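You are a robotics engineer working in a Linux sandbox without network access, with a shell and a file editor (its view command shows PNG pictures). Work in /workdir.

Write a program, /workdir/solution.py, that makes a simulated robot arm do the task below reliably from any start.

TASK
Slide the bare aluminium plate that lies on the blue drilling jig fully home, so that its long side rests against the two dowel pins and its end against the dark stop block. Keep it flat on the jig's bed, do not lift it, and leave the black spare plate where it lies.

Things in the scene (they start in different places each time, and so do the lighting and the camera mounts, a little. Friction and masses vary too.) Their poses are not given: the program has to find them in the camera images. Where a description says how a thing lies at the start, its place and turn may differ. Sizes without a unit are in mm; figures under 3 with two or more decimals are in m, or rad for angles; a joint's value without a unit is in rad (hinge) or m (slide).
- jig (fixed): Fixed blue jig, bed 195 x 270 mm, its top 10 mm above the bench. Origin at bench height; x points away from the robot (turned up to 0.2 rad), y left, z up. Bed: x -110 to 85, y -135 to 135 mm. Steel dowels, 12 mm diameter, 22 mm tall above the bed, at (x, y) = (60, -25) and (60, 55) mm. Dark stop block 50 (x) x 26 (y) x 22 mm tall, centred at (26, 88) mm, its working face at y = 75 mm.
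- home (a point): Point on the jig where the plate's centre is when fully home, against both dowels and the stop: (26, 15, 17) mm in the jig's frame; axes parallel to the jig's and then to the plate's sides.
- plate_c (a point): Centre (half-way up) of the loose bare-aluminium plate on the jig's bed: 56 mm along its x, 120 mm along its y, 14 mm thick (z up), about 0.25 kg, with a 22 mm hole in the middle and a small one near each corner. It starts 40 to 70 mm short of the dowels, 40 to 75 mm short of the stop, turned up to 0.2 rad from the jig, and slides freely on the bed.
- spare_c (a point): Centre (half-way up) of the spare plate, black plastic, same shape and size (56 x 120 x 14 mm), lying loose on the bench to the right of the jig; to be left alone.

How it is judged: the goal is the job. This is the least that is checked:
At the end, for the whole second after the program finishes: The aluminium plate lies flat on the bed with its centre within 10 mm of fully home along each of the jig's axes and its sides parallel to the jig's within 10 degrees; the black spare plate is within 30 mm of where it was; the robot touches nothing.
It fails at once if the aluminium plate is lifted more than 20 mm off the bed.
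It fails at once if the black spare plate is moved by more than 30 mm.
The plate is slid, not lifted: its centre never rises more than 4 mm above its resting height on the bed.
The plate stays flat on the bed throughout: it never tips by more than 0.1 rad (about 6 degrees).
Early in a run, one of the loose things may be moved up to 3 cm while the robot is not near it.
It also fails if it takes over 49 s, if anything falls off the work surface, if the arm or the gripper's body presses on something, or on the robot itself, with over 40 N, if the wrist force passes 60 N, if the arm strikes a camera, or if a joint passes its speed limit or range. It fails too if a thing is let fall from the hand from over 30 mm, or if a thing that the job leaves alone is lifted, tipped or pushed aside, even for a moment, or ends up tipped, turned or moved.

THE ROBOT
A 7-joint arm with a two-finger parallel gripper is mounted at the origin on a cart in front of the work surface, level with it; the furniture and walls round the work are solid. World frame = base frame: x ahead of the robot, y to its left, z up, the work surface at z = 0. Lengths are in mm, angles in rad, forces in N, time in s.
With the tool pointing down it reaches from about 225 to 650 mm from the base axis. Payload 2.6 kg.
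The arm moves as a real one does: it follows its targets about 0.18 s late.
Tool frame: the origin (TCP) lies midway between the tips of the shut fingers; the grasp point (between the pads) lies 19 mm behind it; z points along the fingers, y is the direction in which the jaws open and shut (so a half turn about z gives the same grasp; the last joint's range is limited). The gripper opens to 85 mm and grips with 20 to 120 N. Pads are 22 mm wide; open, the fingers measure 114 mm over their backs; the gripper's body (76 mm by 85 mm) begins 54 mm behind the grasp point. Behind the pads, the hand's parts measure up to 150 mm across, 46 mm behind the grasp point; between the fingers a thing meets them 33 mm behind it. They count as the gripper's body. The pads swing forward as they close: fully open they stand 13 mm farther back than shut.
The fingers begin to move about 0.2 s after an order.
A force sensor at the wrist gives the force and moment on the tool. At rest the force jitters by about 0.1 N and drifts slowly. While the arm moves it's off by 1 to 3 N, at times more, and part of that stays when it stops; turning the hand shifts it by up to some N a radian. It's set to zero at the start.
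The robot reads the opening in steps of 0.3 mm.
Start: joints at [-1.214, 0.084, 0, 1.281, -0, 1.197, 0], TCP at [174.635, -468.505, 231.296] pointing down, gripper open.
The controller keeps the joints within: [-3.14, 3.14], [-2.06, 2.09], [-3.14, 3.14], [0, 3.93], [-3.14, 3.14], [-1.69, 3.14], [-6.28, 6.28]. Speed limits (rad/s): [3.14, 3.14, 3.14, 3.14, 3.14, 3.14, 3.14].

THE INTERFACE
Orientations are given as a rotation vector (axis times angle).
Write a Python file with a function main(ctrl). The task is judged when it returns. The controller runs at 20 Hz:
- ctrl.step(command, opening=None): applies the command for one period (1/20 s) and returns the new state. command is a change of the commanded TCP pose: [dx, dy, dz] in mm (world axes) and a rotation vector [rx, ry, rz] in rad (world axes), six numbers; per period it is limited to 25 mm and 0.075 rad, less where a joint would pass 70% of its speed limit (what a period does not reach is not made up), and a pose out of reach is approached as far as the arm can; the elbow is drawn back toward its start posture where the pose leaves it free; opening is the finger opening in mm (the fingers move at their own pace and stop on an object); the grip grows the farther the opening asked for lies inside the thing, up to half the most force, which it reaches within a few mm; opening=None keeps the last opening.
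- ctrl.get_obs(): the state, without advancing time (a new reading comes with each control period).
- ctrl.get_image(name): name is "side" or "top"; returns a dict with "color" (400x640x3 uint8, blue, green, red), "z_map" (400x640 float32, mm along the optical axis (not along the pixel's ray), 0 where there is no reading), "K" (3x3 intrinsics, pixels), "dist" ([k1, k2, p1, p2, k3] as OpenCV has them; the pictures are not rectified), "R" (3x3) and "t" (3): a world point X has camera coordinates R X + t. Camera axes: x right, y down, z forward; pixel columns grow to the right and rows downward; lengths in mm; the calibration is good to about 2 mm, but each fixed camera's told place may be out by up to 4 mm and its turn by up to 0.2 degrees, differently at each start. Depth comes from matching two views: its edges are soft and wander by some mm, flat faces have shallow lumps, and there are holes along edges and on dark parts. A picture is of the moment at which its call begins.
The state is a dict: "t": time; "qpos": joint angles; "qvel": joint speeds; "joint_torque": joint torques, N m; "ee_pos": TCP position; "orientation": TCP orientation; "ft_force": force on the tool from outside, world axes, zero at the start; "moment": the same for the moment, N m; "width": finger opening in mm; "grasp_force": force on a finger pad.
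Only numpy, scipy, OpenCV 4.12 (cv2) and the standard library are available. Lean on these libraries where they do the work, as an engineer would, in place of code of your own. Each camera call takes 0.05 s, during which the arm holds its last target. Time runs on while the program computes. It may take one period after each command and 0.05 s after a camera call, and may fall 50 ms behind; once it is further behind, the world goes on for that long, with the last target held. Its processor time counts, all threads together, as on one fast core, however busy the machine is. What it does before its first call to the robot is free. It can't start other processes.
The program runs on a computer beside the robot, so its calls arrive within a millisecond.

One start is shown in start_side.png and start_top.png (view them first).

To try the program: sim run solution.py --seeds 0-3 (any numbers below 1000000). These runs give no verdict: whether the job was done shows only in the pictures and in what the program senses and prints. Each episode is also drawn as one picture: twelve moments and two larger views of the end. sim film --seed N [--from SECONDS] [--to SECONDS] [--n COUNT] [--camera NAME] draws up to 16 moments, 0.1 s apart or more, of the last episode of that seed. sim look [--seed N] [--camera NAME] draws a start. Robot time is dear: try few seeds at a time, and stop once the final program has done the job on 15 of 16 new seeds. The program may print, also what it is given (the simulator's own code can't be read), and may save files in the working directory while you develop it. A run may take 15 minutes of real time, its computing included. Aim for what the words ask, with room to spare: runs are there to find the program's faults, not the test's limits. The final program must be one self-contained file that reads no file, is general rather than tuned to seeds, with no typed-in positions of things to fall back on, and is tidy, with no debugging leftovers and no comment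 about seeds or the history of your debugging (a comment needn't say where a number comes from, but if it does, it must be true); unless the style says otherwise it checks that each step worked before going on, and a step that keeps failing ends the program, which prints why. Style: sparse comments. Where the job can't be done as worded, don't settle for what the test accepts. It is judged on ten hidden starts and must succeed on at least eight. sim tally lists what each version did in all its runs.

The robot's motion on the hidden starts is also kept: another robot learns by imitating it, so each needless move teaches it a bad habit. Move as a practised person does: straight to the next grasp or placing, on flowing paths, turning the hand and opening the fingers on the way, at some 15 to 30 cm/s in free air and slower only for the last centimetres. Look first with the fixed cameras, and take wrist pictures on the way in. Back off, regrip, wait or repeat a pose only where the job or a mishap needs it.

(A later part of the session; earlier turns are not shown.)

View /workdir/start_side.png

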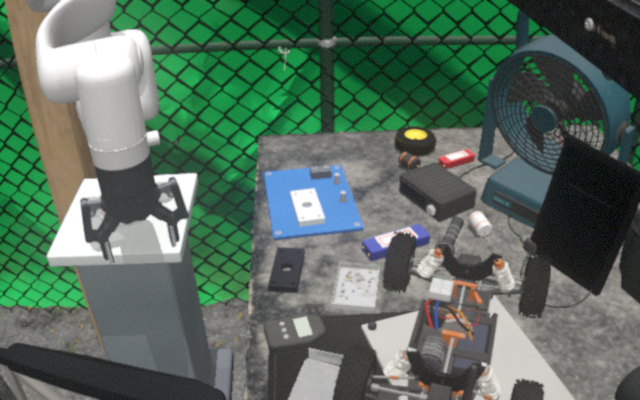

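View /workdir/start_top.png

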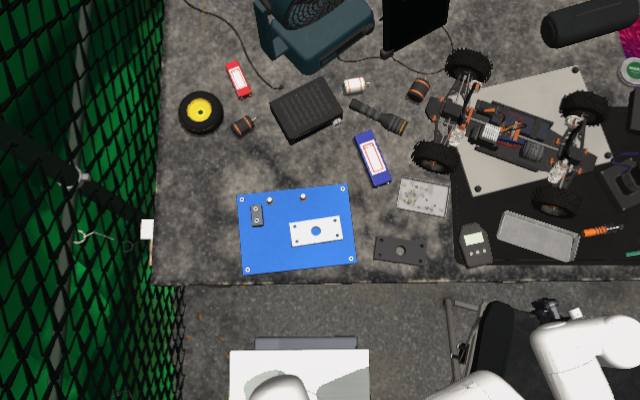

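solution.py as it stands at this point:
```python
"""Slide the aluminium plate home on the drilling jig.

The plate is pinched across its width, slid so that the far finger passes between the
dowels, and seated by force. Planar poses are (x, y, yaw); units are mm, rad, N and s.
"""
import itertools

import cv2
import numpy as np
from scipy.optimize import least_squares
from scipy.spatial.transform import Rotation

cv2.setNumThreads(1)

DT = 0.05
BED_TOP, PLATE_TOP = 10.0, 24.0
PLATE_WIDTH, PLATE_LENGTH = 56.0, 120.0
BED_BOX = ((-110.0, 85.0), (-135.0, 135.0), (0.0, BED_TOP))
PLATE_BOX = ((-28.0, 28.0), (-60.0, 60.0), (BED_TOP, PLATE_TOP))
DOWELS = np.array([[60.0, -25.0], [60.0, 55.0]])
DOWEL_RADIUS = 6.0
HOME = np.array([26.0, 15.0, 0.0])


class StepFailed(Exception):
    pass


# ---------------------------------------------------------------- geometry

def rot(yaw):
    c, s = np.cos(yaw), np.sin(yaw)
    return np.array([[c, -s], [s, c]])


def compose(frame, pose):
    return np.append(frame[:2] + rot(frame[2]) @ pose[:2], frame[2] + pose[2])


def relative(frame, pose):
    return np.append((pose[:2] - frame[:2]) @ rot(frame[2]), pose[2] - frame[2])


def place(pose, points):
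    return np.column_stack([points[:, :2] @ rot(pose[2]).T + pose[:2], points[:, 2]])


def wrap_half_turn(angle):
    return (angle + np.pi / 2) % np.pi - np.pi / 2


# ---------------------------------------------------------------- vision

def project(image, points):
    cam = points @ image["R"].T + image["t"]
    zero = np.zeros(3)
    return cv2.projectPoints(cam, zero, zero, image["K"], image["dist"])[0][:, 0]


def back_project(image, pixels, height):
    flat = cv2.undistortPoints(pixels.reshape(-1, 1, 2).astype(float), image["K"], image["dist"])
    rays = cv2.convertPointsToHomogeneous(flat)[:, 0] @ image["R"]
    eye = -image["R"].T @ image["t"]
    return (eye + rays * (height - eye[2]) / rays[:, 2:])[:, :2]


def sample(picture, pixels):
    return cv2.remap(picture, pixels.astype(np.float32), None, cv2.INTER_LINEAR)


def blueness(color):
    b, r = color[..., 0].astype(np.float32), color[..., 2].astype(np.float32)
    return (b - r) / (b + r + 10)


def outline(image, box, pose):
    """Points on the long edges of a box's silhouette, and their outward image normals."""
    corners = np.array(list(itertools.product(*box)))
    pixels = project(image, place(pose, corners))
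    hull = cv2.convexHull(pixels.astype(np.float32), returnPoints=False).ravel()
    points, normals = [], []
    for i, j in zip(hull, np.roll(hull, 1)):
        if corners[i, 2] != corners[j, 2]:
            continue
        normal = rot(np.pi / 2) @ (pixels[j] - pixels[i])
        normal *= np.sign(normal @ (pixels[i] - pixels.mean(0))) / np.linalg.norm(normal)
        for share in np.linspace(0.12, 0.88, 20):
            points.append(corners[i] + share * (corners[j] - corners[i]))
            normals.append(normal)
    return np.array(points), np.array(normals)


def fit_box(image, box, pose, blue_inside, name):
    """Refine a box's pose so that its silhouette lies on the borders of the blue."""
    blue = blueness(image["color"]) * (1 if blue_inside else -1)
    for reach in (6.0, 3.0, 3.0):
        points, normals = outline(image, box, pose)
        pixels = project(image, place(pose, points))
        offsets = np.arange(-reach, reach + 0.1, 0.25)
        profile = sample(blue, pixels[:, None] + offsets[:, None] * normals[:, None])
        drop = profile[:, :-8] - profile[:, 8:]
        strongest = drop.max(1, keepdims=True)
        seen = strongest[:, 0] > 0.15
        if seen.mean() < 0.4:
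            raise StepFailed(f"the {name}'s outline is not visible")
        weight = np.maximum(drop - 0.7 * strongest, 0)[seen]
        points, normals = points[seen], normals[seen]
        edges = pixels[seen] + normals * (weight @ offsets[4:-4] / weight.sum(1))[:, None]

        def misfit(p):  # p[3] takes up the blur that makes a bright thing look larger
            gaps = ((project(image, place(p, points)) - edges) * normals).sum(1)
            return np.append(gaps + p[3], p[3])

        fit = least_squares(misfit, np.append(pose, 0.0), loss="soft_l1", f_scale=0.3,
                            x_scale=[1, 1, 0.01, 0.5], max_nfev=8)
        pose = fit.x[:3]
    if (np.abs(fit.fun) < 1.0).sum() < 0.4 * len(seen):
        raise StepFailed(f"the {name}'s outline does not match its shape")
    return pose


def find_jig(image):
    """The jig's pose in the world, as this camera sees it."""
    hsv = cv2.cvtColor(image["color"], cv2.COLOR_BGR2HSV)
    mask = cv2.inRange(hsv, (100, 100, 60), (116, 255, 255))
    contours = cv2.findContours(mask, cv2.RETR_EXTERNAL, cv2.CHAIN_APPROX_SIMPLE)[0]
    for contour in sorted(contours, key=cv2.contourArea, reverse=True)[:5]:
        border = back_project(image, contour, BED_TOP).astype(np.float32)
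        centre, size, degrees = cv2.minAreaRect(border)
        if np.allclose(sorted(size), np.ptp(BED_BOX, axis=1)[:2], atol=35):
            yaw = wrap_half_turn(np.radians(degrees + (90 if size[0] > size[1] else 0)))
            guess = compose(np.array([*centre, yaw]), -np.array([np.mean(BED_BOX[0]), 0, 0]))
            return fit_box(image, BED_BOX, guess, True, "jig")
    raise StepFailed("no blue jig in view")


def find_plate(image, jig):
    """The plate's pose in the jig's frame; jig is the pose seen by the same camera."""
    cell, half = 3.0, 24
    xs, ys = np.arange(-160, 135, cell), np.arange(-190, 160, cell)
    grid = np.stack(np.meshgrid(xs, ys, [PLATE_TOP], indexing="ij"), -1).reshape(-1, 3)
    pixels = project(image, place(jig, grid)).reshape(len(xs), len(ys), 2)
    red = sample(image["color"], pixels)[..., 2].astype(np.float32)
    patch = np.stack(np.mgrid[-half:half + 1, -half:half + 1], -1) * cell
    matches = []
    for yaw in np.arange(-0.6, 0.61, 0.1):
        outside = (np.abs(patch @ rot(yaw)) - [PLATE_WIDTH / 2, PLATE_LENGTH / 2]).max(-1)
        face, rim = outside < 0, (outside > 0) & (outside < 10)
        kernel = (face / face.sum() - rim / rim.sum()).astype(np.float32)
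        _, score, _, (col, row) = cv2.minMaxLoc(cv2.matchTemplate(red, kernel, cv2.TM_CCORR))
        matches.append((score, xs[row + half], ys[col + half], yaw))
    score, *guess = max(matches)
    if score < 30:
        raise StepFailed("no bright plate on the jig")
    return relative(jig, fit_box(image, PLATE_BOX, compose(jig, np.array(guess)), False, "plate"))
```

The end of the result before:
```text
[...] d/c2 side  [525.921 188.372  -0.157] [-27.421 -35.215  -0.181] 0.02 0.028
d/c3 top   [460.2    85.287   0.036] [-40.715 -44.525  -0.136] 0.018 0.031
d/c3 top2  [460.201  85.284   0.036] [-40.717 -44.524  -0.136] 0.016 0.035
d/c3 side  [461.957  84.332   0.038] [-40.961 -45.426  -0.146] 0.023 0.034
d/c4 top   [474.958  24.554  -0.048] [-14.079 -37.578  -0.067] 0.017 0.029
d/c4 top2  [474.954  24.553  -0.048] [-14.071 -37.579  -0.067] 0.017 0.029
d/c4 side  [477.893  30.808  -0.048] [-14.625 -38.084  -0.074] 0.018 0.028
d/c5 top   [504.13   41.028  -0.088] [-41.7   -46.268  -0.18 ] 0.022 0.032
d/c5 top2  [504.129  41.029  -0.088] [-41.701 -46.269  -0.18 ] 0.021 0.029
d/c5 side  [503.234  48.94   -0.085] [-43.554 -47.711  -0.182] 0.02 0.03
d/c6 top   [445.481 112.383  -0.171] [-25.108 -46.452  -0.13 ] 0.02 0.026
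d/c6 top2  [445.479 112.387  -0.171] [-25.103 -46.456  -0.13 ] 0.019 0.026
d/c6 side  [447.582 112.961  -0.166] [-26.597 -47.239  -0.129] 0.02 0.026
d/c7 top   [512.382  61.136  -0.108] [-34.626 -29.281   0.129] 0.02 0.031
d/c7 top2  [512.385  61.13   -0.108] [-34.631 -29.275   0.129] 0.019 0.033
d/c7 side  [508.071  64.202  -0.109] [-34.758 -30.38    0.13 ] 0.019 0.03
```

```bash
cd /workdir; python3 - <<'E'
s=open('solution.py').read()
s=s.replace('''HOME = np.array([26.0, 15.0, 0.0])
''','''HOME = np.array([26.0, 15.0, 0.0])

FINGER_THICKNESS, FINGER_HALF_WIDTH = 14.5, 12.0
OPEN, PINCH, RELEASE = 80.0, 53.0, 72.0
GRIP_Z = 9.5  # the part-open fingertips stand about 4 mm above the TCP
HOVER_Z = 85.0
MAX_GRIP_OFFSET = 14.0  # along the plate, so that the far finger ends between the dowels
CLEARANCE = 7.0
STANDOFF = np.array([3.0, 3.0, 0.0])
SEAT_FORCE = np.array([8.0, 8.0])
ATTEMPTS = 3
''')
s+='''

def look(ctrl, camera, jigs):
    return find_plate(ctrl.get_image(camera), jigs[camera])


# ---------------------------------------------------------------- motion

class Arm:
    """Keeps the tool pointing down; its target is (x, y, z, yaw of the jaws' travel)."""

    def __init__(self, ctrl):
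        self.ctrl = ctrl
        self.state = ctrl.get_obs()
        self.target = self.pose()

    def pose(self):
        jaws = Rotation.from_rotvec(self.state["orientation"]).apply([0, 1, 0])
        return np.append(self.state["ee_pos"], wrap_half_turn(np.arctan2(jaws[1], jaws[0])))

    def step(self, change=(0, 0, 0, 0), opening=None):
        self.state = self.ctrl.step([*change[:3], 0, 0, change[3]], opening)
        self.target = self.target + change

    def follow(self, controls, speed, start=0.0, end=0.0, opening=None, max_force=25.0):
        """Follow a Bezier curve from the present target, giving up on meeting resistance."""
        path = bezier([self.target, *controls])
        strides = np.linalg.norm(np.diff(path, axis=0) * [1, 1, 1, 150], axis=1) + 1e-9
        along = np.cumsum(strides) - strides / 2
        accel = 2.5 * speed
        speeds = np.sqrt(np.minimum(start ** 2 + 2 * accel * along,
                                    end ** 2 + 2 * accel * (strides.sum() - along)))
        times = np.append(0, np.cumsum(strides / np.minimum(speeds, speed)))
        unloaded = self.state["ft_force"]
        for t in np.linspace(0, times[-1], int(np.ceil(times[-1] / DT)) + 1)[1:]:
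            goal = np.array([np.interp(t, times, axis) for axis in path.T])
            self.step(goal - self.target, opening)
            if np.linalg.norm(self.state["ft_force"] - unloaded) > max_force:
                self.step(self.pose() - self.target)
                raise StepFailed("the hand met unexpected resistance")


def bezier(controls, count=100):
    share = np.linspace(0, 1, count)[:, None]
    points = np.array(controls)[:, None]
    while len(points) > 1:
        points = points[:-1] * (1 - share) + points[1:] * share
    return points[0]


def hand_pose(jig, plate, offset, z):
    return np.insert(compose(jig, compose(plate, np.array([0, offset, 0]))), 2, z)


def dowel_clearance(plate, offset, opening):
    """Gap between the far finger and the nearer dowel."""
    finger = [(opening + FINGER_THICKNESS) / 2, offset]
    apart = np.abs((DOWELS - plate[:2]) @ rot(plate[2]) - finger)
    apart = np.maximum(apart - [FINGER_THICKNESS / 2, FINGER_HALF_WIDTH], 0)
    return np.linalg.norm(apart, axis=1).min() - DOWEL_RADIUS


def grip_offset(plate):
    """The grip nearest the plate's middle that leaves room for the far finger."""
    offsets = sorted(np.arange(-44.0, 45.0, 2.0), key=abs)
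    return max(offsets, key=lambda offset: min(dowel_clearance(plate, offset, OPEN), CLEARANCE))


# ---------------------------------------------------------------- steps of the job

def approach(arm, jig, plate):
    hover = hand_pose(jig, plate, grip_offset(plate), HOVER_Z)
    above = np.array([*hover[:2], arm.target[2], hover[3]])
    arm.follow([(arm.target + above) / 2, above, hover], 280, end=130, opening=OPEN)


def grip(arm, jig, plate, offset, entry_speed):
    down = hand_pose(jig, plate, offset, GRIP_Z)
    above = down + [0, 0, 50, 0]
    arm.follow([arm.target - [0, 0, 10, 0], above, above, above, down], 130,
               start=entry_speed, opening=OPEN, max_force=15.0)
    for _ in range(40):
        width = arm.state["width"]
        arm.step(opening=PINCH)
        steady = abs(arm.state["width"] - width) < 0.2
        if steady and arm.state["grasp_force"] > 10 and abs(width - PLATE_WIDTH) < 2.5:
            return
    raise StepFailed(f"no hold on the plate (opening {arm.state['width']:.1f} mm)")


def slide(arm, jig, plate, offset, goal, end_speed):
    """Slide the held plate to goal, on a curve that takes the far finger round the dowel."""
    def room(bend):
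        poses = bezier([plate, bend, goal], 25)
        return min(CLEARANCE, *(dowel_clearance(p, offset, PLATE_WIDTH) for p in poses))

    bends = [np.array([x, goal[1], goal[2]]) for x in np.arange((plate[0] + goal[0]) / 2, -50, -4)]
    bend = max(bends, key=room)
    here = hand_pose(jig, plate, offset, GRIP_Z)
    here[3] = arm.target[3]
    controls = [arm.target + hand_pose(jig, p, offset, GRIP_Z) - here for p in (bend, goal)]
    arm.follow(controls, 100, end=end_speed)


def seat(arm, jig, offset, unloaded):
    """Yield to the contacts until the plate presses on both dowels and on the stop."""
    axes = rot(jig[2])
    for i in range(70):
        push = (unloaded["ft_force"] - arm.state["ft_force"])[:2] @ axes
        move = np.clip(0.02 * (SEAT_FORCE - push), -0.3, 0.3)
        arm.step(np.array([*axes @ move, 0, 0]))


def let_go(arm):
    for _ in range(30):
        arm.step(opening=RELEASE)
        if arm.state["width"] > PLATE_WIDTH + 5:
            break
    else:
        raise StepFailed("the fingers did not open")
    arm.follow([np.array([*arm.target[:2], HOVER_Z, arm.target[3]])], 200, max_force=np.inf)


def main(ctrl):
    arm = Arm(ctrl)
    images = {camera: ctrl.get_image(camera) for camera in ("side", "top")}
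    jigs = {camera: find_jig(image) for camera, image in images.items()}
    jig = np.average([jigs["top"], jigs["side"]], axis=0, weights=[[.5, .8, .7], [.5, .2, .3]])
    plate=find_plate(images["top"], jigs["top"]); print(plate)
    approach(arm, jig, plate)
    plate = look(ctrl, "side", jigs); print(plate)
    offset = grip_offset(plate)
    grip(arm, jig, plate, offset, 130)
    unloaded = arm.state
    plate = look(ctrl, "side", jigs); print(plate)
    slide(arm, jig, plate, offset, HOME - STANDOFF, 10)
    seat(arm, jig, offset, unloaded)
    let_go(arm)
    print(look(ctrl, "side", jigs))
'''
open('solution.py','w').write(s)
E
cat > wrap.py <<'E'

_main=main
def main(ctrl):
    import pickle,os,time
    log=[];ims=[]
    class W:
        def step(s,c,o=None):
            r=ctrl.step(c,o); log.append((list(c),o,r)); return r
        def get_obs(s): return ctrl.get_obs()
        def get_image(s,n):
            t=ctrl.get_obs()['t']; i=ctrl.get_image(n); ims.append((t,n,i)); return i
    o0=ctrl.get_obs()
    try: _main(W())
    finally:
        fn=f'd/r{int(time.time())%100000}_{os.getpid()}.pkl'; print(fn)
        pickle.dump((o0,log,ims),open(fn,'wb'))
E
cat > show.py <<'E'
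import pickle,sys,numpy as np
np.set_printoptions(precision=2,suppress=True,linewidth=200,floatmode='fixed')
o0,log,ims=pickle.load(open(sys.argv[1],'rb')); c=o0['ee_pos'].copy(); p=c.copy(); tp=0
for cm,o,r in log:
    c=c+cm[:3]; v=np.linalg.norm(r['ee_pos']-p)/(r['t']-tp); p=r['ee_pos'];tp=r['t']
    if r['t']>=float(sys.argv[2]): print(f"{r['t']:.2f}",p,c-p,f"v{v:.0f}",r['ft_force'],r['moment'],f"{r['width']:.1f} {r['grasp_force']:.0f}")
E
cat solution.py wrap.py > dev.py; sim run dev.py --seeds 0; python3 show.py $(ls -t d/r*|head -1) 0
```

```text
seed 0: ran (10.75 s)
  peaks (forces smoothed over 0.04 s; joint_speed as a share of its limit): {'wrist_N': 19.04, 'joint_speed': 0.3}
  printed:
    [-19.13934682 -27.85610213   0.09274167]
    [-19.77465017 -30.00596245   0.09289723]
    [-17.87660929 -29.90217454   0.06533389]
    [2.41959365e+01 1.17453474e+01 7.18117277e-03]
    d/r18117_1017.pkl
seed 0 drawn, picture: /workdir/pics/film_9_0.png
1 run
0.15 [ 174.65 -468.49  231.30] [1.80 3.35 0.00] v0 [-0.01 -0.05 -0.03] [ 0.01  0.00 -0.00] 85.5 0
0.20 [ 174.86 -468.13  231.28] [3.42 6.35 0.01] v8 [-0.49 -0.17 -0.05] [-0.02  0.02  0.01] 85.5 0
0.25 [ 175.38 -466.91  231.23] [ 5.77 10.43  0.07] v27 [-0.20 -0.40 -0.10] [-0.02  0.02 -0.01] 85.5 0
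0.30 [ 176.53 -464.69  231.22] [ 8.25 14.89  0.07] v50 [-0.56 -0.51  0.22] [-0.03  0.02 -0.01] 85.5 0
0.35 [ 178.39 -461.24  231.22] [10.85 19.67  0.07] v78 [-0.32  0.42  0.37] [-0.03  0.02  0.00] 80.7 0
0.40 [ 181.00 -456.43  231.20] [13.49 24.57  0.08] v109 [-0.97 -0.61  0.44] [-0.03  0.02 -0.01] 80.0 0
0.45 [ 184.44 -450.20  231.21] [16.21 29.71  0.05] v142 [-0.04 -0.55  0.54] [-0.03  0.02  0.01] 80.0 0
0.50 [ 188.71 -442.52  231.24] [18.53 34.19 -0.02] v176 [-0.44 -0.57  0.35] [-0.03  0.01 -0.01] 80.0 0
0.55 [ 193.79 -433.40  231.27] [20.06 37.25 -0.12] v209 [-0.38 -0.18 -1.08] [-0.01  0.01 -0.00] 80.0 0
0.60 [ 199.56 -423.08  231.31] [20.88 39.11 -0.24] v237 [-0.92 -0.49 -0.01] [-0.03  0.01 -0.01] 80.0 0
0.65 [ 205.80 -411.94  231.34] [21.25 40.15 -0.38] v255 [-0.37  0.80  0.04] [-0.01 -0.01  0.01] 80.0 0
0.70 [ 212.28 -400.30  231.35] [21.37 40.70 -0.54] v266 [-0.78 -0.25  0.08] [-0.02 -0.00 -0.00] 80.0 0
0.75 [ 218.86 -388.40  231.33] [21.39 40.98 -0.70] v272 [-1.37 -0.99  0.66] [ 0.01 -0.00  0.01] 80.0 0
0.80 [ 225.48 -376.36  231.27] [21.37 41.12 -0.86] v275 [-0.38  0.12 -0.60] [ 0.00 -0.01  0.01] 80.0 0
0.85 [ 232.11 -364.25  231.16] [21.34 41.19 -1.03] v276 [ 0.35 -1.09  0.16] [-0.01 -0.01  0.01] 80.0 0
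0.90 [ 238.73 -352.10  230.99] [21.32 41.23 -1.20] v277 [-0.38 -0.73 -0.30] [ 0.00 -0.01  0.00] 80.0 0
0.95 [ 245.35 -339.93  230.78] [21.30 41.24 -1.38] v277 [-0.26 -0.87 -0.68] [ 0.00 -0.00  0.02] 80.0 0
1.00 [ 251.96 -327.77  230.52] [21.28 41.25 -1.57] v277 [ 0.51  0.07 -0.69] [-0.01 -0.00 -0.01] 80.0 0
1.05 [ 258.57 -315.60  230.19] [21.27 41.25 -1.78] v277 [0.27 0.07 0.30] [ 0.00 -0.00 -0.00] 80.0 0
1.10 [ 265.17 -303.43  229.80] [21.27 41.26 -2.01] v277 [ 0.43 -0.16 -0.28] [ 0.00 -0.01  0.00] 80.0 0
1.15 [ 271.77 -291.26  229.35] [21.27 41.27 -2.25] v277 [ 0.89 -0.04 -0.05] [-0.01 -0.01 -0.01] 80.0 0
1.20 [ 278.37 -279.11  228.82] [21.26 41.27 -2.52] v277 [ 1.19  0.71 -0.35] [ 0.01 -0.01 -0.00] 80.0 0
1.25 [ 284.95 -266.96  228.21] [21.26 41.28 -2.82] v277 [ 0.13 -0.04  0.03] [-0.01 -0.02  0.01] 80.0 0
1.30 [ 291.54 -254.81  227.51] [21.26 41.28 -3.15] v277 [-0.63 -0.36 -0.29] [ 0.00 -0.01 -0.00] 80.0 0
1.35 [ 298.12 -242.67  226.72] [21.26 41.29 -3.52] v277 [ 0.03  0.69 -1.32] [-0.00 -0.02 -0.01] 80.0 0
1.40 [ 304.70 -230.55  225.82] [21.25 41.29 -3.92] v277 [ 0.54  1.04 -0.46] [-0.00 -0.01 -0.01] 80.0 0
1.45 [ 311.28 -218.43  224.81] [21.24 41.29 -4.37] v276 [ 0.47 -1.18 -0.04] [-0.02 -0.01 -0.01] 80.0 0
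1.50 [ 317.84 -206.32  223.66] [21.23 41.29 -4.86] v276 [ 0.94  0.63 -0.04] [ 0.00 -0.01 -0.00] 80.0 0
1.55 [ 324.41 -194.23  222.38] [21.21 41.27 -5.41] v276 [0.45 0.44 0.29] [ 0.01 -0.02  0.01] 80.0 0
1.60 [ 330.96 -182.15  220.95] [21.19 41.24 -6.03] v276 [0.69 0.60 0.40] [-0.01 -0.02  0.00] 80.0 0
1.65 [ 337.51 -170.09  219.34] [21.15 41.21 -6.71] v276 [0.87 0.41 1.01] [-0.01 -0.02 -0.01] 80.0 0
1.70 [ 344.08 -158.07  217.54] [21.07 41.16 -7.48] v276 [ 0.72 -0.16 -0.05] [ 0.01 -0.02  0.00] 80.0 0
1.75 [ 350.58 -146.05  215.52] [21.03 41.06 -8.35] v276 [ 0.67  0.45 -0.22] [-0.01 -0.02  0.01] 80.0 0
1.80 [ 357.07 -134.07  213.27] [20.96 40.94 -9.33] v276 [ 0.09  0.26 -0.21] [-0.00 -0.02 -0.00] 80.0 0
1.85 [ 363.55 -122.14  210.76] [ 20.86  40.77 -10.43] v276 [ 1.40 -0.50 -0.35] [-0.01 -0.01 -0.00] 80.0 0
1.90 [ 370.01 -110.26  207.94] [ 20.71  40.54 -11.71] v276 [ 1.28 -0.50  0.15] [-0.01 -0.03  0.01] 80.0 0
1.95 [376.42 -98.48 204.79] [ 20.54  40.26 -13.15] v276 [ 2.05 -0.37 -0.31] [-0.00 -0.03 -0.01] 80.0 0
2.00 [382.80 -86.75 201.24] [ 20.28  39.83 -14.83] v276 [ 1.01 -0.49  0.42] [ 0.01 -0.05  0.01] 80.0 0
2.05 [389.12 -75.13 197.25] [ 19.93  39.24 -16.77] v276 [ 2.09 -0.10  0.39] [-0.01 -0.04 -0.01] 80.0 0
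2.10 [395.36 -63.68 192.74] [ 19.47  38.45 -19.01] v276 [ 0.74 -0.24  1.00] [ 0.00 -0.03  0.00] 80.0 0
2.15 [401.49 -52.43 187.64] [ 18.84  37.36 -21.62] v276 [ 0.41  0.33 -0.17] [-0.01 -0.03 -0.01] 80.0 0
2.20 [407.48 -41.46 181.86] [ 17.98  35.85 -24.61] v276 [ 0.01 -0.68  0.49] [ 0.01 -0.04 -0.01] 80.0 0
2.25 [413.28 -30.86 175.28] [ 16.79  33.76 -28.01] v275 [ 1.56 -0.27  1.15] [ 0.01 -0.03  0.00] 80.0 0
2.30 [418.81 -20.77 167.80] [ 15.21  30.95 -31.71] v274 [1.13 0.73 1.14] [ 0.01 -0.04 -0.00] 80.0 0
2.35 [423.97 -11.37 159.30] [ 13.14  27.26 -35.44] v274 [1.34 0.07 0.10] [ 0.01 -0.04 -0.01] 80.0 0
2.40 [428.63  -2.88 149.74] [ 10.48  22.46 -37.71] v272 [ 1.38 -0.12 -0.24] [ 0.02 -0.06  0.00] 80.0 0
2.45 [432.57   4.45 139.20] [  7.64  17.15 -37.76] v269 [ 1.31  0.86 -0.10] [ 0.02 -0.06 -0.00] 80.0 0
2.50 [435.59  10.33 128.14] [  5.10  12.16 -35.72] v258 [ 1.03  0.07 -0.34] [ 0.01 -0.06 -0.01] 80.0 0
2.55 [437.71  14.82 117.21] [  3.10   7.90 -32.21] v240 [ 1.29  0.14 -0.29] [ 0.02 -0.06 -0.00] 80.0 0
2.65 [439.47  19.93  98.28] [  1.22   2.57 -19.72] v197 [ 1.48 -0.20 -0.92] [ 0.01 -0.04 -0.00] 80.0 0
2.70 [439.74  21.16  91.65] [  0.71   0.87 -19.52] v135 [ 1.04  0.26 -0.89] [ 0.01 -0.03  0.01] 80.0 0
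2.75 [440.17  21.81  85.88] [ -0.01  -0.34 -20.17] v117 [ 1.52  0.34 -0.63] [ 0.01 -0.03 -0.01] 80.0 0
2.80 [440.44  21.96  80.10] [ -0.54  -0.96 -20.82] v116 [ 1.73 -0.32 -0.57] [ 0.00 -0.04 -0.00] 80.0 0
2.85 [440.50  21.78  74.11] [ -0.69  -0.97 -21.28] v120 [ 1.36 -0.95  0.46] [-0.01 -0.03 -0.00] 80.0 0
2.90 [440.41  21.46  67.94] [ -0.63  -0.70 -21.56] v124 [ 1.48 -0.89  0.32] [-0.00 -0.03 -0.00] 80.0 0
2.95 [440.30  21.14  61.64] [ -0.53  -0.40 -21.71] v126 [ 1.49 -0.40  0.40] [-0.01 -0.04 -0.00] 80.0 0
3.00 [440.21  20.91  55.28] [ -0.43  -0.17 -21.76] v127 [ 0.68 -1.51  0.31] [-0.02 -0.03 -0.01] 80.0 0
3.05 [440.14  20.76  48.89] [ -0.37  -0.03 -21.16] v128 [ 1.07 -1.04  0.60] [-0.01 -0.04  0.01] 80.0 0
3.10 [440.07  20.68  42.54] [ -0.30   0.05 -19.81] v127 [1.62 0.22 0.21] [-0.01 -0.05  0.00] 80.0 0
3.15 [439.98  20.65  36.41] [ -0.21   0.09 -17.88] v123 [ 1.34 -0.42 -0.42] [-0.00 -0.03  0.01] 80.0 0
3.20 [439.87  20.64  30.72] [ -0.10   0.10 -15.56] v114 [ 0.88 -0.83 -0.28] [-0.01 -0.04  0.00] 80.0 0
3.25 [439.80  20.65  25.64] [ -0.03   0.08 -13.08] v102 [ 1.24 -0.66 -0.05] [ 0.01 -0.03 -0.00] 80.0 0
3.30 [439.65  20.67  21.20] [  0.12   0.06 -10.29] v89 [ 1.22 -0.71 -0.53] [-0.01 -0.04 -0.00] 80.0 0
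3.35 [439.54  20.69  17.52] [ 0.23  0.04 -8.02] v73 [ 0.93 -1.03 -0.19] [-0.02 -0.04  0.01] 80.0 0
3.40 [439.48  20.72  14.62] [ 0.29  0.02 -5.12] v58 [ 0.87 -0.70 -0.05] [ 0.00 -0.03  0.00] 80.0 0
3.45 [439.43  20.73  12.46] [ 0.34  0.01 -2.96] v43 [ 0.92 -0.46 -0.07] [-0.02 -0.03 -0.00] 80.0 0
3.50 [439.43  20.74  11.12] [ 0.34 -0.00 -1.62] v27 [ 1.19 -0.22 -0.41] [-0.00 -0.03  0.01] 80.0 0
3.55 [439.45  20.74  10.30] [ 0.32 -0.01 -0.80] v16 [ 1.17 -0.56 -0.30] [-0.00 -0.04 -0.01] 80.0 0
3.60 [439.52  20.75   9.86] [ 0.25 -0.02 -0.36] v9 [ 0.90 -0.32 -0.32] [ 0.00 -0.03  0.01] 74.2 0
3.65 [439.58  20.76   9.64] [ 0.19 -0.02 -0.14] v5 [ 0.98 -0.41 -0.16] [ 0.00 -0.04 -0.00] 67.4 0
3.70 [439.63  20.76   9.55] [ 0.14 -0.02 -0.05] v2 [ 1.05 -0.42 -0.11] [-0.01 -0.03 -0.00] 60.3 0
3.75 [439.70  20.74   9.71] [ 0.07 -0.00 -0.21] v4 [-5.06 -1.17 15.92] [-0.23  1.24  0.01] 54.4 59
3.80 [439.82  20.77   9.89] [-0.05 -0.03 -0.39] v4 [-1.62 -0.45  5.38] [0.01 0.53 0.02] 54.4 64
3.90 [439.82  20.76   9.89] [ 0.39  0.55 -0.39] v0 [-1.43 -0.47  5.00] [0.04 0.52 0.03] 54.4 64
3.95 [439.83  20.79   9.89] [ 1.04  1.39 -0.39] v1 [-2.40 -1.21  6.11] [-0.12  0.63  0.05] 54.4 64
4.00 [439.92  20.84   9.89] [ 2.00  2.68 -0.39] v2 [-3.59 -2.31  6.90] [-0.31  0.71  0.07] 54.4 64
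4.05 [440.24  21.07   9.88] [ 3.08  4.22 -0.38] v8 [-2.77 -3.18  6.15] [-0.41  0.64  0.03] 54.4 64
4.10 [440.95  21.65   9.89] [ 4.14  5.82 -0.39] v19 [-2.06 -3.71  5.47] [-0.46  0.56  0.03] 54.4 64
4.15 [441.99  22.70   9.89] [ 5.28  7.36 -0.39] v29 [-1.63 -3.83  4.93] [-0.46  0.50  0.01] 54.4 64
4.20 [443.31  24.21   9.85] [ 6.55  8.79 -0.35] v40 [-1.21 -3.93  5.15] [-0.48  0.49  0.03] 54.4 64
4.25 [445.00  26.18   9.84] [ 7.91 10.10 -0.34] v52 [-1.28 -3.96  4.85] [-0.45  0.46  0.04] 54.4 64
4.30 [447.08  28.57   9.84] [ 9.13 11.00 -0.34] v63 [-1.29 -3.70  4.82] [-0.45  0.50  0.03] 54.4 64
4.35 [449.54  31.30   9.85] [10.11 11.40 -0.35] v74 [-1.38 -3.81  4.03] [-0.44  0.48  0.03] 54.4 64
4.40 [452.34  34.28   9.86] [10.92 11.38 -0.36] v82 [-1.99 -3.00  4.60] [-0.42  0.49  0.01] 54.4 64
4.45 [455.41  37.35   9.86] [11.67 11.01 -0.36] v87 [-1.19 -2.79  4.13] [-0.42  0.50  0.02] 54.4 64
4.50 [458.71  40.41   9.87] [12.37 10.31 -0.37] v90 [-1.58 -3.00  4.43] [-0.40  0.53  0.02] 54.4 64
4.55 [462.21  43.35   9.88] [12.68  9.10 -0.38] v92 [-1.26 -2.24  4.40] [-0.37  0.53  0.01] 54.4 64
4.60 [465.89  46.07   9.89] [12.48  7.49 -0.39] v91 [-1.54 -2.36  4.88] [-0.34  0.55  0.01] 54.4 64
4.65 [469.59  48.44   9.90] [11.81  5.68 -0.40] v88 [-1.64 -2.43  4.79] [-0.30  0.58  0.01] 54.4 64
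4.70 [473.17  50.36   9.90] [10.74  3.93 -0.40] v81 [-2.38 -2.66  5.45] [-0.26  0.62  0.00] 54.4 64
4.75 [476.52  51.79   9.91] [ 9.34  2.42 -0.41] v73 [-2.60 -2.45  5.86] [-0.22  0.66  0.00] 54.4 64
4.80 [479.50  52.76   9.92] [ 7.72  1.28 -0.42] v63 [-2.77 -1.80  5.41] [-0.15  0.70  0.03] 54.4 64
4.85 [482.04  53.35   9.92] [ 5.96  0.56 -0.42] v52 [-2.61 -1.73  5.67] [-0.11  0.72  0.01] 54.4 64
4.90 [484.09  53.66   9.93] [ 4.08  0.34 -0.43] v41 [-2.57 -1.28  6.06] [-0.07  0.76  0.01] 54.4 64
4.95 [485.65  53.82  10.00] [ 2.70  0.30 -0.50] v31 [-2.85 -0.91  6.29] [-0.04  0.79  0.01] 54.4 64
5.00 [486.65  53.91   9.99] [ 1.86  0.32 -0.49] v20 [-3.15 -1.23  6.70] [-0.05  0.81  0.02] 54.4 64
5.05 [487.30  53.98  10.00] [ 1.36  0.36 -0.50] v13 [-3.42 -1.30  6.71] [-0.08  0.81  0.00] 54.4 64
5.10 [487.74  54.04  10.00] [ 1.07  0.41 -0.50] v9 [-3.53 -1.35  6.48] [-0.11  0.79  0.01] 54.4 64
5.15 [488.05  54.09  10.00] [ 0.91  0.46 -0.50] v6 [-3.63 -1.59  6.39] [-0.13  0.79  0.01] 54.4 64
5.20 [488.30  54.14  10.00] [ 0.81  0.52 -0.50] v5 [-3.41 -1.83  6.39] [-0.16  0.78  0.01] 54.4 64
5.25 [488.51  54.20  10.00] [ 0.75  0.56 -0.50] v4 [-3.33 -2.14  6.53] [-0.16  0.77 -0.01] 54.4 64
5.30 [488.71  54.25  10.01] [ 0.71  0.60 -0.51] v4 [-3.07 -1.91  6.32] [-0.21  0.73  0.01] 54.4 64
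5.35 [488.88  54.30  10.01] [ 0.70  0.65 -0.51] v3 [-3.04 -1.85  6.54] [-0.20  0.71  0.01] 54.4 64
5.40 [489.04  54.35  10.01] [ 0.69  0.69 -0.51] v4 [-3.14 -1.90  6.03] [-0.23  0.70  0.01] 54.4 64
5.45 [489.21  54.41  10.01] [ 0.69  0.73 -0.51] v3 [-3.04 -2.16  6.29] [-0.23  0.73  0.02] 54.4 64
5.50 [489.38  54.47  10.01] [ 0.68  0.77 -0.51] v4 [-3.08 -2.32  6.08] [-0.24  0.71  0.01] 54.4 64
5.55 [489.54  54.53  10.01] [ 0.67  0.79 -0.51] v4 [-2.82 -2.32  6.38] [-0.25  0.71  0.00] 54.4 64
5.60 [489.70  54.59  10.01] [ 0.67  0.81 -0.51] v4 [-2.91 -2.46  6.08] [-0.25  0.70  0.01] 54.4 64
5.65 [489.87  54.66  10.01] [ 0.67  0.83 -0.51] v4 [-2.91 -2.32  6.17] [-0.27  0.70 -0.00] 54.4 64
5.70 [490.04  54.73  10.01] [ 0.66  0.85 -0.51] v4 [-2.84 -2.41  6.08] [-0.27  0.70  0.00] 54.4 64
5.75 [490.15  54.78  10.01] [ 0.72  0.89 -0.51] v2 [-4.27 -3.00  7.69] [-0.37  0.92  0.03] 54.4 64
5.80 [490.17  54.78  10.00] [ 0.83  0.96 -0.50] v0 [-5.42 -3.14  8.47] [-0.41  1.01  0.03] 54.4 64
5.85 [490.22  54.79  10.00] [ 0.89  1.03 -0.50] v1 [-6.10 -3.47  8.99] [-0.46  1.06  0.07] 54.4 64
5.90 [490.26  54.79  10.00] [ 0.94  1.09 -0.50] v1 [-6.81 -3.78  9.64] [-0.52  1.15  0.12] 54.4 64
5.95 [490.31  54.80  10.00] [ 0.99  1.14 -0.50] v1 [-7.29 -4.01 10.03] [-0.57  1.20  0.13] 54.4 64
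6.00 [490.34  54.80  10.00] [ 1.03  1.20 -0.50] v1 [-7.77 -4.15 10.58] [-0.59  1.27  0.16] 54.4 64
6.05 [490.37  54.80  10.00] [ 1.06  1.25 -0.50] v1 [-8.49 -4.45 10.92] [-0.64  1.33  0.18] 54.4 64
6.10 [490.40  54.80  10.00] [ 1.08  1.29 -0.50] v1 [-8.82 -4.41 11.27] [-0.66  1.39  0.22] 54.4 64
6.15 [490.43  54.80  10.01] [ 1.10  1.34 -0.51] v1 [-9.14 -4.75 11.45] [-0.69  1.43  0.22] 54.4 64
6.20 [490.45  54.81  10.01] [ 1.12  1.37 -0.51] v0 [-9.52 -4.84 11.82] [-0.72  1.46  0.23] 54.4 64
6.25 [490.46  54.81  10.00] [ 1.14  1.41 -0.50] v0 [-9.94 -4.98 12.14] [-0.74  1.52  0.24] 54.4 64
6.30 [490.47  54.81  10.01] [ 1.15  1.45 -0.51] v0 [-10.20  -5.16  12.27] [-0.77  1.54  0.25] 54.4 64
6.35 [490.47  54.81  10.01] [ 1.16  1.48 -0.51] v0 [-10.35  -5.18  12.54] [-0.78  1.57  0.24] 54.4 64
6.40 [490.47  54.81  10.01] [ 1.17  1.50 -0.51] v0 [-10.59  -5.39  12.56] [-0.80  1.60  0.25] 54.4 64
6.45 [490.47  54.82  10.00] [ 1.18  1.52 -0.50] v0 [-10.74  -5.39  12.72] [-0.81  1.60  0.26] 54.4 64
6.50 [490.48  54.82  10.01] [ 1.18  1.55 -0.51] v0 [-10.73  -5.41  12.81] [-0.84  1.61  0.27] 54.4 64
6.55 [490.48  54.82  10.01] [ 1.19  1.58 -0.51] v0 [-10.83  -5.62  12.83] [-0.85  1.63  0.27] 54.4 64
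6.60 [490.48  54.82  10.01] [ 1.19  1.60 -0.51] v0 [-10.90  -5.71  12.93] [-0.86  1.61  0.28] 54.4 64
6.65 [490.48  54.82  10.00] [ 1.19  1.62 -0.50] v0 [-10.99  -5.77  12.81] [-0.87  1.62  0.28] 54.4 64
6.70 [490.48  54.82  10.00] [ 1.19  1.64 -0.50] v0 [-11.02  -5.77  12.98] [-0.89  1.63  0.29] 54.4 64
6.75 [490.48  54.82  10.01] [ 1.19  1.65 -0.51] v0 [-10.93  -5.78  13.13] [-0.89  1.64  0.29] 54.4 64
6.80 [490.49  54.82  10.01] [ 1.19  1.67 -0.51] v0 [-11.04  -5.86  13.10] [-0.90  1.64  0.30] 54.4 64
6.85 [490.48  54.83  10.00] [ 1.19  1.69 -0.50] v0 [-10.94  -5.99  13.05] [-0.91  1.64  0.31] 54.4 64
6.90 [490.49  54.83  10.00] [ 1.19  1.70 -0.50] v0 [-11.18  -6.11  13.13] [-0.94  1.64  0.31] 54.4 64
6.95 [490.48  54.83  10.00] [ 1.19  1.71 -0.50] v0 [-11.12  -6.00  13.09] [-0.92  1.64  0.32] 54.4 64
7.00 [490.48  54.83  10.00] [ 1.19  1.73 -0.50] v0 [-11.09  -5.92  13.02] [-0.93  1.65  0.32] 54.4 64
7.05 [490.48  54.83  10.00] [ 1.18  1.74 -0.50] v0 [-11.04  -6.19  13.08] [-0.93  1.64  0.31] 54.4 64
7.10 [490.48  54.83  10.00] [ 1.19  1.75 -0.50] v0 [-11.05  -6.06  12.99] [-0.94  1.64  0.32] 54.4 64
7.15 [490.48  54.83  10.00] [ 1.18  1.76 -0.50] v0 [-11.14  -6.23  12.92] [-0.96  1.65  0.31] 54.4 64
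7.20 [490.48  54.83  10.00] [ 1.18  1.78 -0.50] v0 [-11.06  -6.17  12.95] [-0.97  1.64  0.31] 54.4 64
7.25 [490.48  54.83  10.00] [ 1.18  1.79 -0.50] v0 [-11.13  -6.31  12.94] [-0.97  1.64  0.34] 54.4 64
7.30 [490.48  54.83  10.00] [ 1.18  1.79 -0.50] v0 [-11.03  -6.28  13.00] [-0.97  1.63  0.34] 54.4 64
7.35 [490.48  54.83  10.00] [ 1.18  1.80 -0.50] v0 [-10.95  -6.19  13.08] [-0.97  1.63  0.35] 54.4 64
7.40 [490.48  54.84  10.00] [ 1.18  1.81 -0.50] v0 [-11.02  -6.41  13.03] [-0.98  1.63  0.35] 54.4 64
7.45 [490.49  54.83  10.00] [ 1.18  1.82 -0.50] v0 [-10.95  -6.44  13.06] [-0.99  1.63  0.34] 54.4 64
7.50 [490.48  54.84  10.00] [ 1.18  1.83 -0.50] v0 [-11.01  -6.53  13.01] [-0.99  1.64  0.35] 54.4 64
7.55 [490.48  54.84  10.00] [ 1.18  1.83 -0.50] v0 [-11.08  -6.44  13.10] [-0.99  1.64  0.37] 54.4 64
7.60 [490.48  54.84  10.00] [ 1.18  1.83 -0.50] v0 [-11.08  -6.50  13.04] [-1.00  1.62  0.34] 54.4 64
7.65 [490.48  54.84  10.00] [ 1.18  1.84 -0.50] v0 [-11.04  -6.54  13.07] [-1.01  1.63  0.35] 54.4 64
7.70 [490.48  54.84  10.00] [ 1.18  1.84 -0.50] v0 [-11.06  -6.54  13.06] [-0.99  1.63  0.35] 54.4 64
7.75 [490.48  54.84  10.00] [ 1.18  1.85 -0.50] v0 [-11.10  -6.48  12.94] [-1.01  1.62  0.34] 54.4 64
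7.80 [490.48  54.84  10.00] [ 1.17  1.85 -0.50] v0 [-10.94  -6.46  12.98] [-1.00  1.63  0.36] 54.4 64
7.85 [490.48  54.84  10.00] [ 1.18  1.86 -0.50] v0 [-11.07  -6.57  12.93] [-1.00  1.63  0.36] 54.4 64
7.90 [490.48  54.84  10.00] [ 1.18  1.86 -0.50] v0 [-11.08  -6.50  12.95] [-1.01  1.64  0.36] 54.4 64
7.95 [490.48  54.84  10.00] [ 1.17  1.86 -0.50] v0 [-10.97  -6.52  13.01] [-1.01  1.64  0.35] 54.4 64
8.00 [490.48  54.84  10.00] [ 1.18  1.87 -0.50] v0 [-11.02  -6.50  13.03] [-1.00  1.63  0.36] 54.4 64
8.05 [490.48  54.84  10.00] [ 1.18  1.87 -0.50] v0 [-10.97  -6.47  12.89] [-1.02  1.63  0.36] 54.4 64
8.10 [490.48  54.84  10.00] [ 1.18  1.88 -0.50] v0 [-10.90  -6.44  13.06] [-1.01  1.62  0.37] 54.4 64
8.15 [490.48  54.84  10.00] [ 1.18  1.88 -0.50] v0 [-11.00  -6.50  13.04] [-1.03  1.63  0.36] 54.4 64
8.20 [490.48  54.84  10.00] [ 1.18  1.89 -0.50] v0 [-10.96  -6.66  12.97] [-1.02  1.63  0.37] 54.4 64
8.25 [490.48  54.84  10.00] [ 1.18  1.89 -0.50] v0 [-11.02  -6.70  13.14] [-1.03  1.63  0.36] 54.4 64
8.30 [490.48  54.84  10.00] [ 1.18  1.89 -0.50] v0 [-10.93  -6.63  12.91] [-1.03  1.65  0.37] 54.4 64
8.35 [490.48  54.84  10.00] [ 1.18  1.89 -0.50] v0 [-11.09  -6.69  13.15] [-1.04  1.62  0.36] 54.4 64
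8.40 [490.48  54.84  10.00] [ 1.18  1.89 -0.50] v0 [-11.03  -6.74  12.98] [-1.03  1.65  0.37] 54.4 64
8.45 [490.48  54.84   9.99] [ 1.18  1.89 -0.49] v0 [-11.00  -6.57  13.15] [-1.02  1.63  0.37] 54.4 64
8.50 [490.48  54.84   9.99] [ 1.18  1.89 -0.49] v0 [-10.96  -6.60  13.01] [-1.02  1.62  0.36] 54.4 64
8.55 [490.48  54.84   9.99] [ 1.18  1.89 -0.49] v0 [-11.14  -6.65  12.96] [-1.03  1.63  0.37] 54.4 64
8.60 [490.93  55.16   9.67] [ 0.73  1.58 -0.17] v13 [ 1.67 -1.08 -0.37] [-0.02 -0.05 -0.00] 60.3 0
8.65 [491.54  55.94   9.68] [ 0.13  0.80 -0.18] v20 [ 1.39 -1.06 -0.31] [-0.01 -0.04  0.00] 67.4 0
8.70 [491.70  56.41   9.67] [-0.04  0.33  0.95] v10 [ 1.36 -0.68  0.04] [ 0.01 -0.05  0.01] 71.6 0
8.75 [491.64  56.60   9.71] [0.03 0.13 3.15] v4 [ 1.38 -0.57 -0.20] [ 0.00 -0.05 -0.01] 71.9 0
8.80 [491.54  56.67  10.14] [0.13 0.06 6.20] v9 [ 1.47 -0.60 -0.40] [-0.02 -0.05  0.00] 71.9 0
8.85 [491.40  56.69  11.26] [0.27 0.05 9.80] v23 [ 1.03 -0.46 -0.77] [-0.01 -0.04  0.00] 71.9 0
8.90 [491.27  56.68  13.31] [ 0.39  0.05 13.70] v41 [ 1.26 -0.93 -0.64] [-0.01 -0.04 -0.01] 71.9 0
8.95 [491.19  56.67  16.43] [ 0.48  0.06 17.75] v62 [ 0.41 -1.11 -0.83] [-0.02 -0.03  0.00] 71.9 0
9.00 [491.15  56.67  20.71] [ 0.52  0.07 21.87] v86 [ 1.21 -1.13 -0.10] [-0.02 -0.05 -0.00] 71.9 0
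9.05 [491.14  56.66  26.19] [ 0.52  0.08 25.72] v110 [ 0.74 -1.18 -0.35] [-0.01 -0.05 -0.01] 71.9 0
9.10 [491.18  56.66  32.86] [ 0.48  0.08 27.46] v133 [ 0.79 -0.86 -0.52] [-0.00 -0.04  0.00] 71.9 0
9.15 [491.32  56.67  40.49] [ 0.34  0.07 27.00] v153 [ 1.73 -0.67  0.02] [-0.02 -0.04  0.01] 71.9 0
9.20 [491.57  56.69  48.53] [ 0.10  0.05 24.91] v161 [ 1.47 -1.29 -0.37] [-0.00 -0.05 -0.00] 71.9 0
9.25 [491.84  56.72  56.38] [-0.17  0.02 21.78] v157 [ 1.44 -0.70  0.34] [-0.01 -0.05  0.00] 71.9 0
9.30 [492.05  56.74  63.55] [-0.39 -0.01 18.08] v144 [ 1.21 -0.94 -0.12] [-0.02 -0.04  0.01] 71.9 0
9.35 [492.20  56.76  69.78] [-0.53 -0.03 14.10] v125 [ 1.68 -0.67  0.28] [-0.01 -0.06  0.00] 71.9 0
9.40 [492.28  56.77  74.90] [-0.61 -0.04 10.10] v102 [ 0.72 -0.75  1.03] [-0.01 -0.03 -0.01] 71.9 0
```

View /workdir/pics/film_9_0.png

```bash
cd /workdir; cat > ims.py <<'E'
import pickle,sys,numpy as np,cv2
from solution import *
rows=[]
for f in sys.argv[1:]:
    o0,log,ims=pickle.load(open(f,'rb')); jigs={}; row=[]
    for t,n,im in ims:
        if n not in jigs: jigs[n]=find_jig(im)
        j=jigs[n]; c=project(im,place(j,np.array([[0,0,10.]])))[0]
        M=np.array([[3,0,200-3*c[0]],[0,3,170-3*c[1]]]); v=cv2.warpAffine(im['color'],M,(400,320),flags=cv2.INTER_CUBIC)
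        try:
            p=find_plate(im,j); w=compose(j,p)
            for u in project(im,place(w,outline(im,PLATE_BOX,w)[0]))[::3]: cv2.circle(v,tuple(int(round(x)) for x in M@[*u,1]),1,(0,0,255),-1)
            cv2.putText(v,f"{t:.1f} {p[0]:.1f} {p[1]:.1f} {p[2]:.3f}",(5,20),0,.6,(0,255,255),2)
        except StepFailed as e: print(e)
        row.append(v)
    rows.append(np.hstack(row[-4:]))
cv2.imwrite('o1.png',np.vstack(rows))
E
python3 ims.py $(ls -t d/r*|head -1)
```

View /workdir/o1.png

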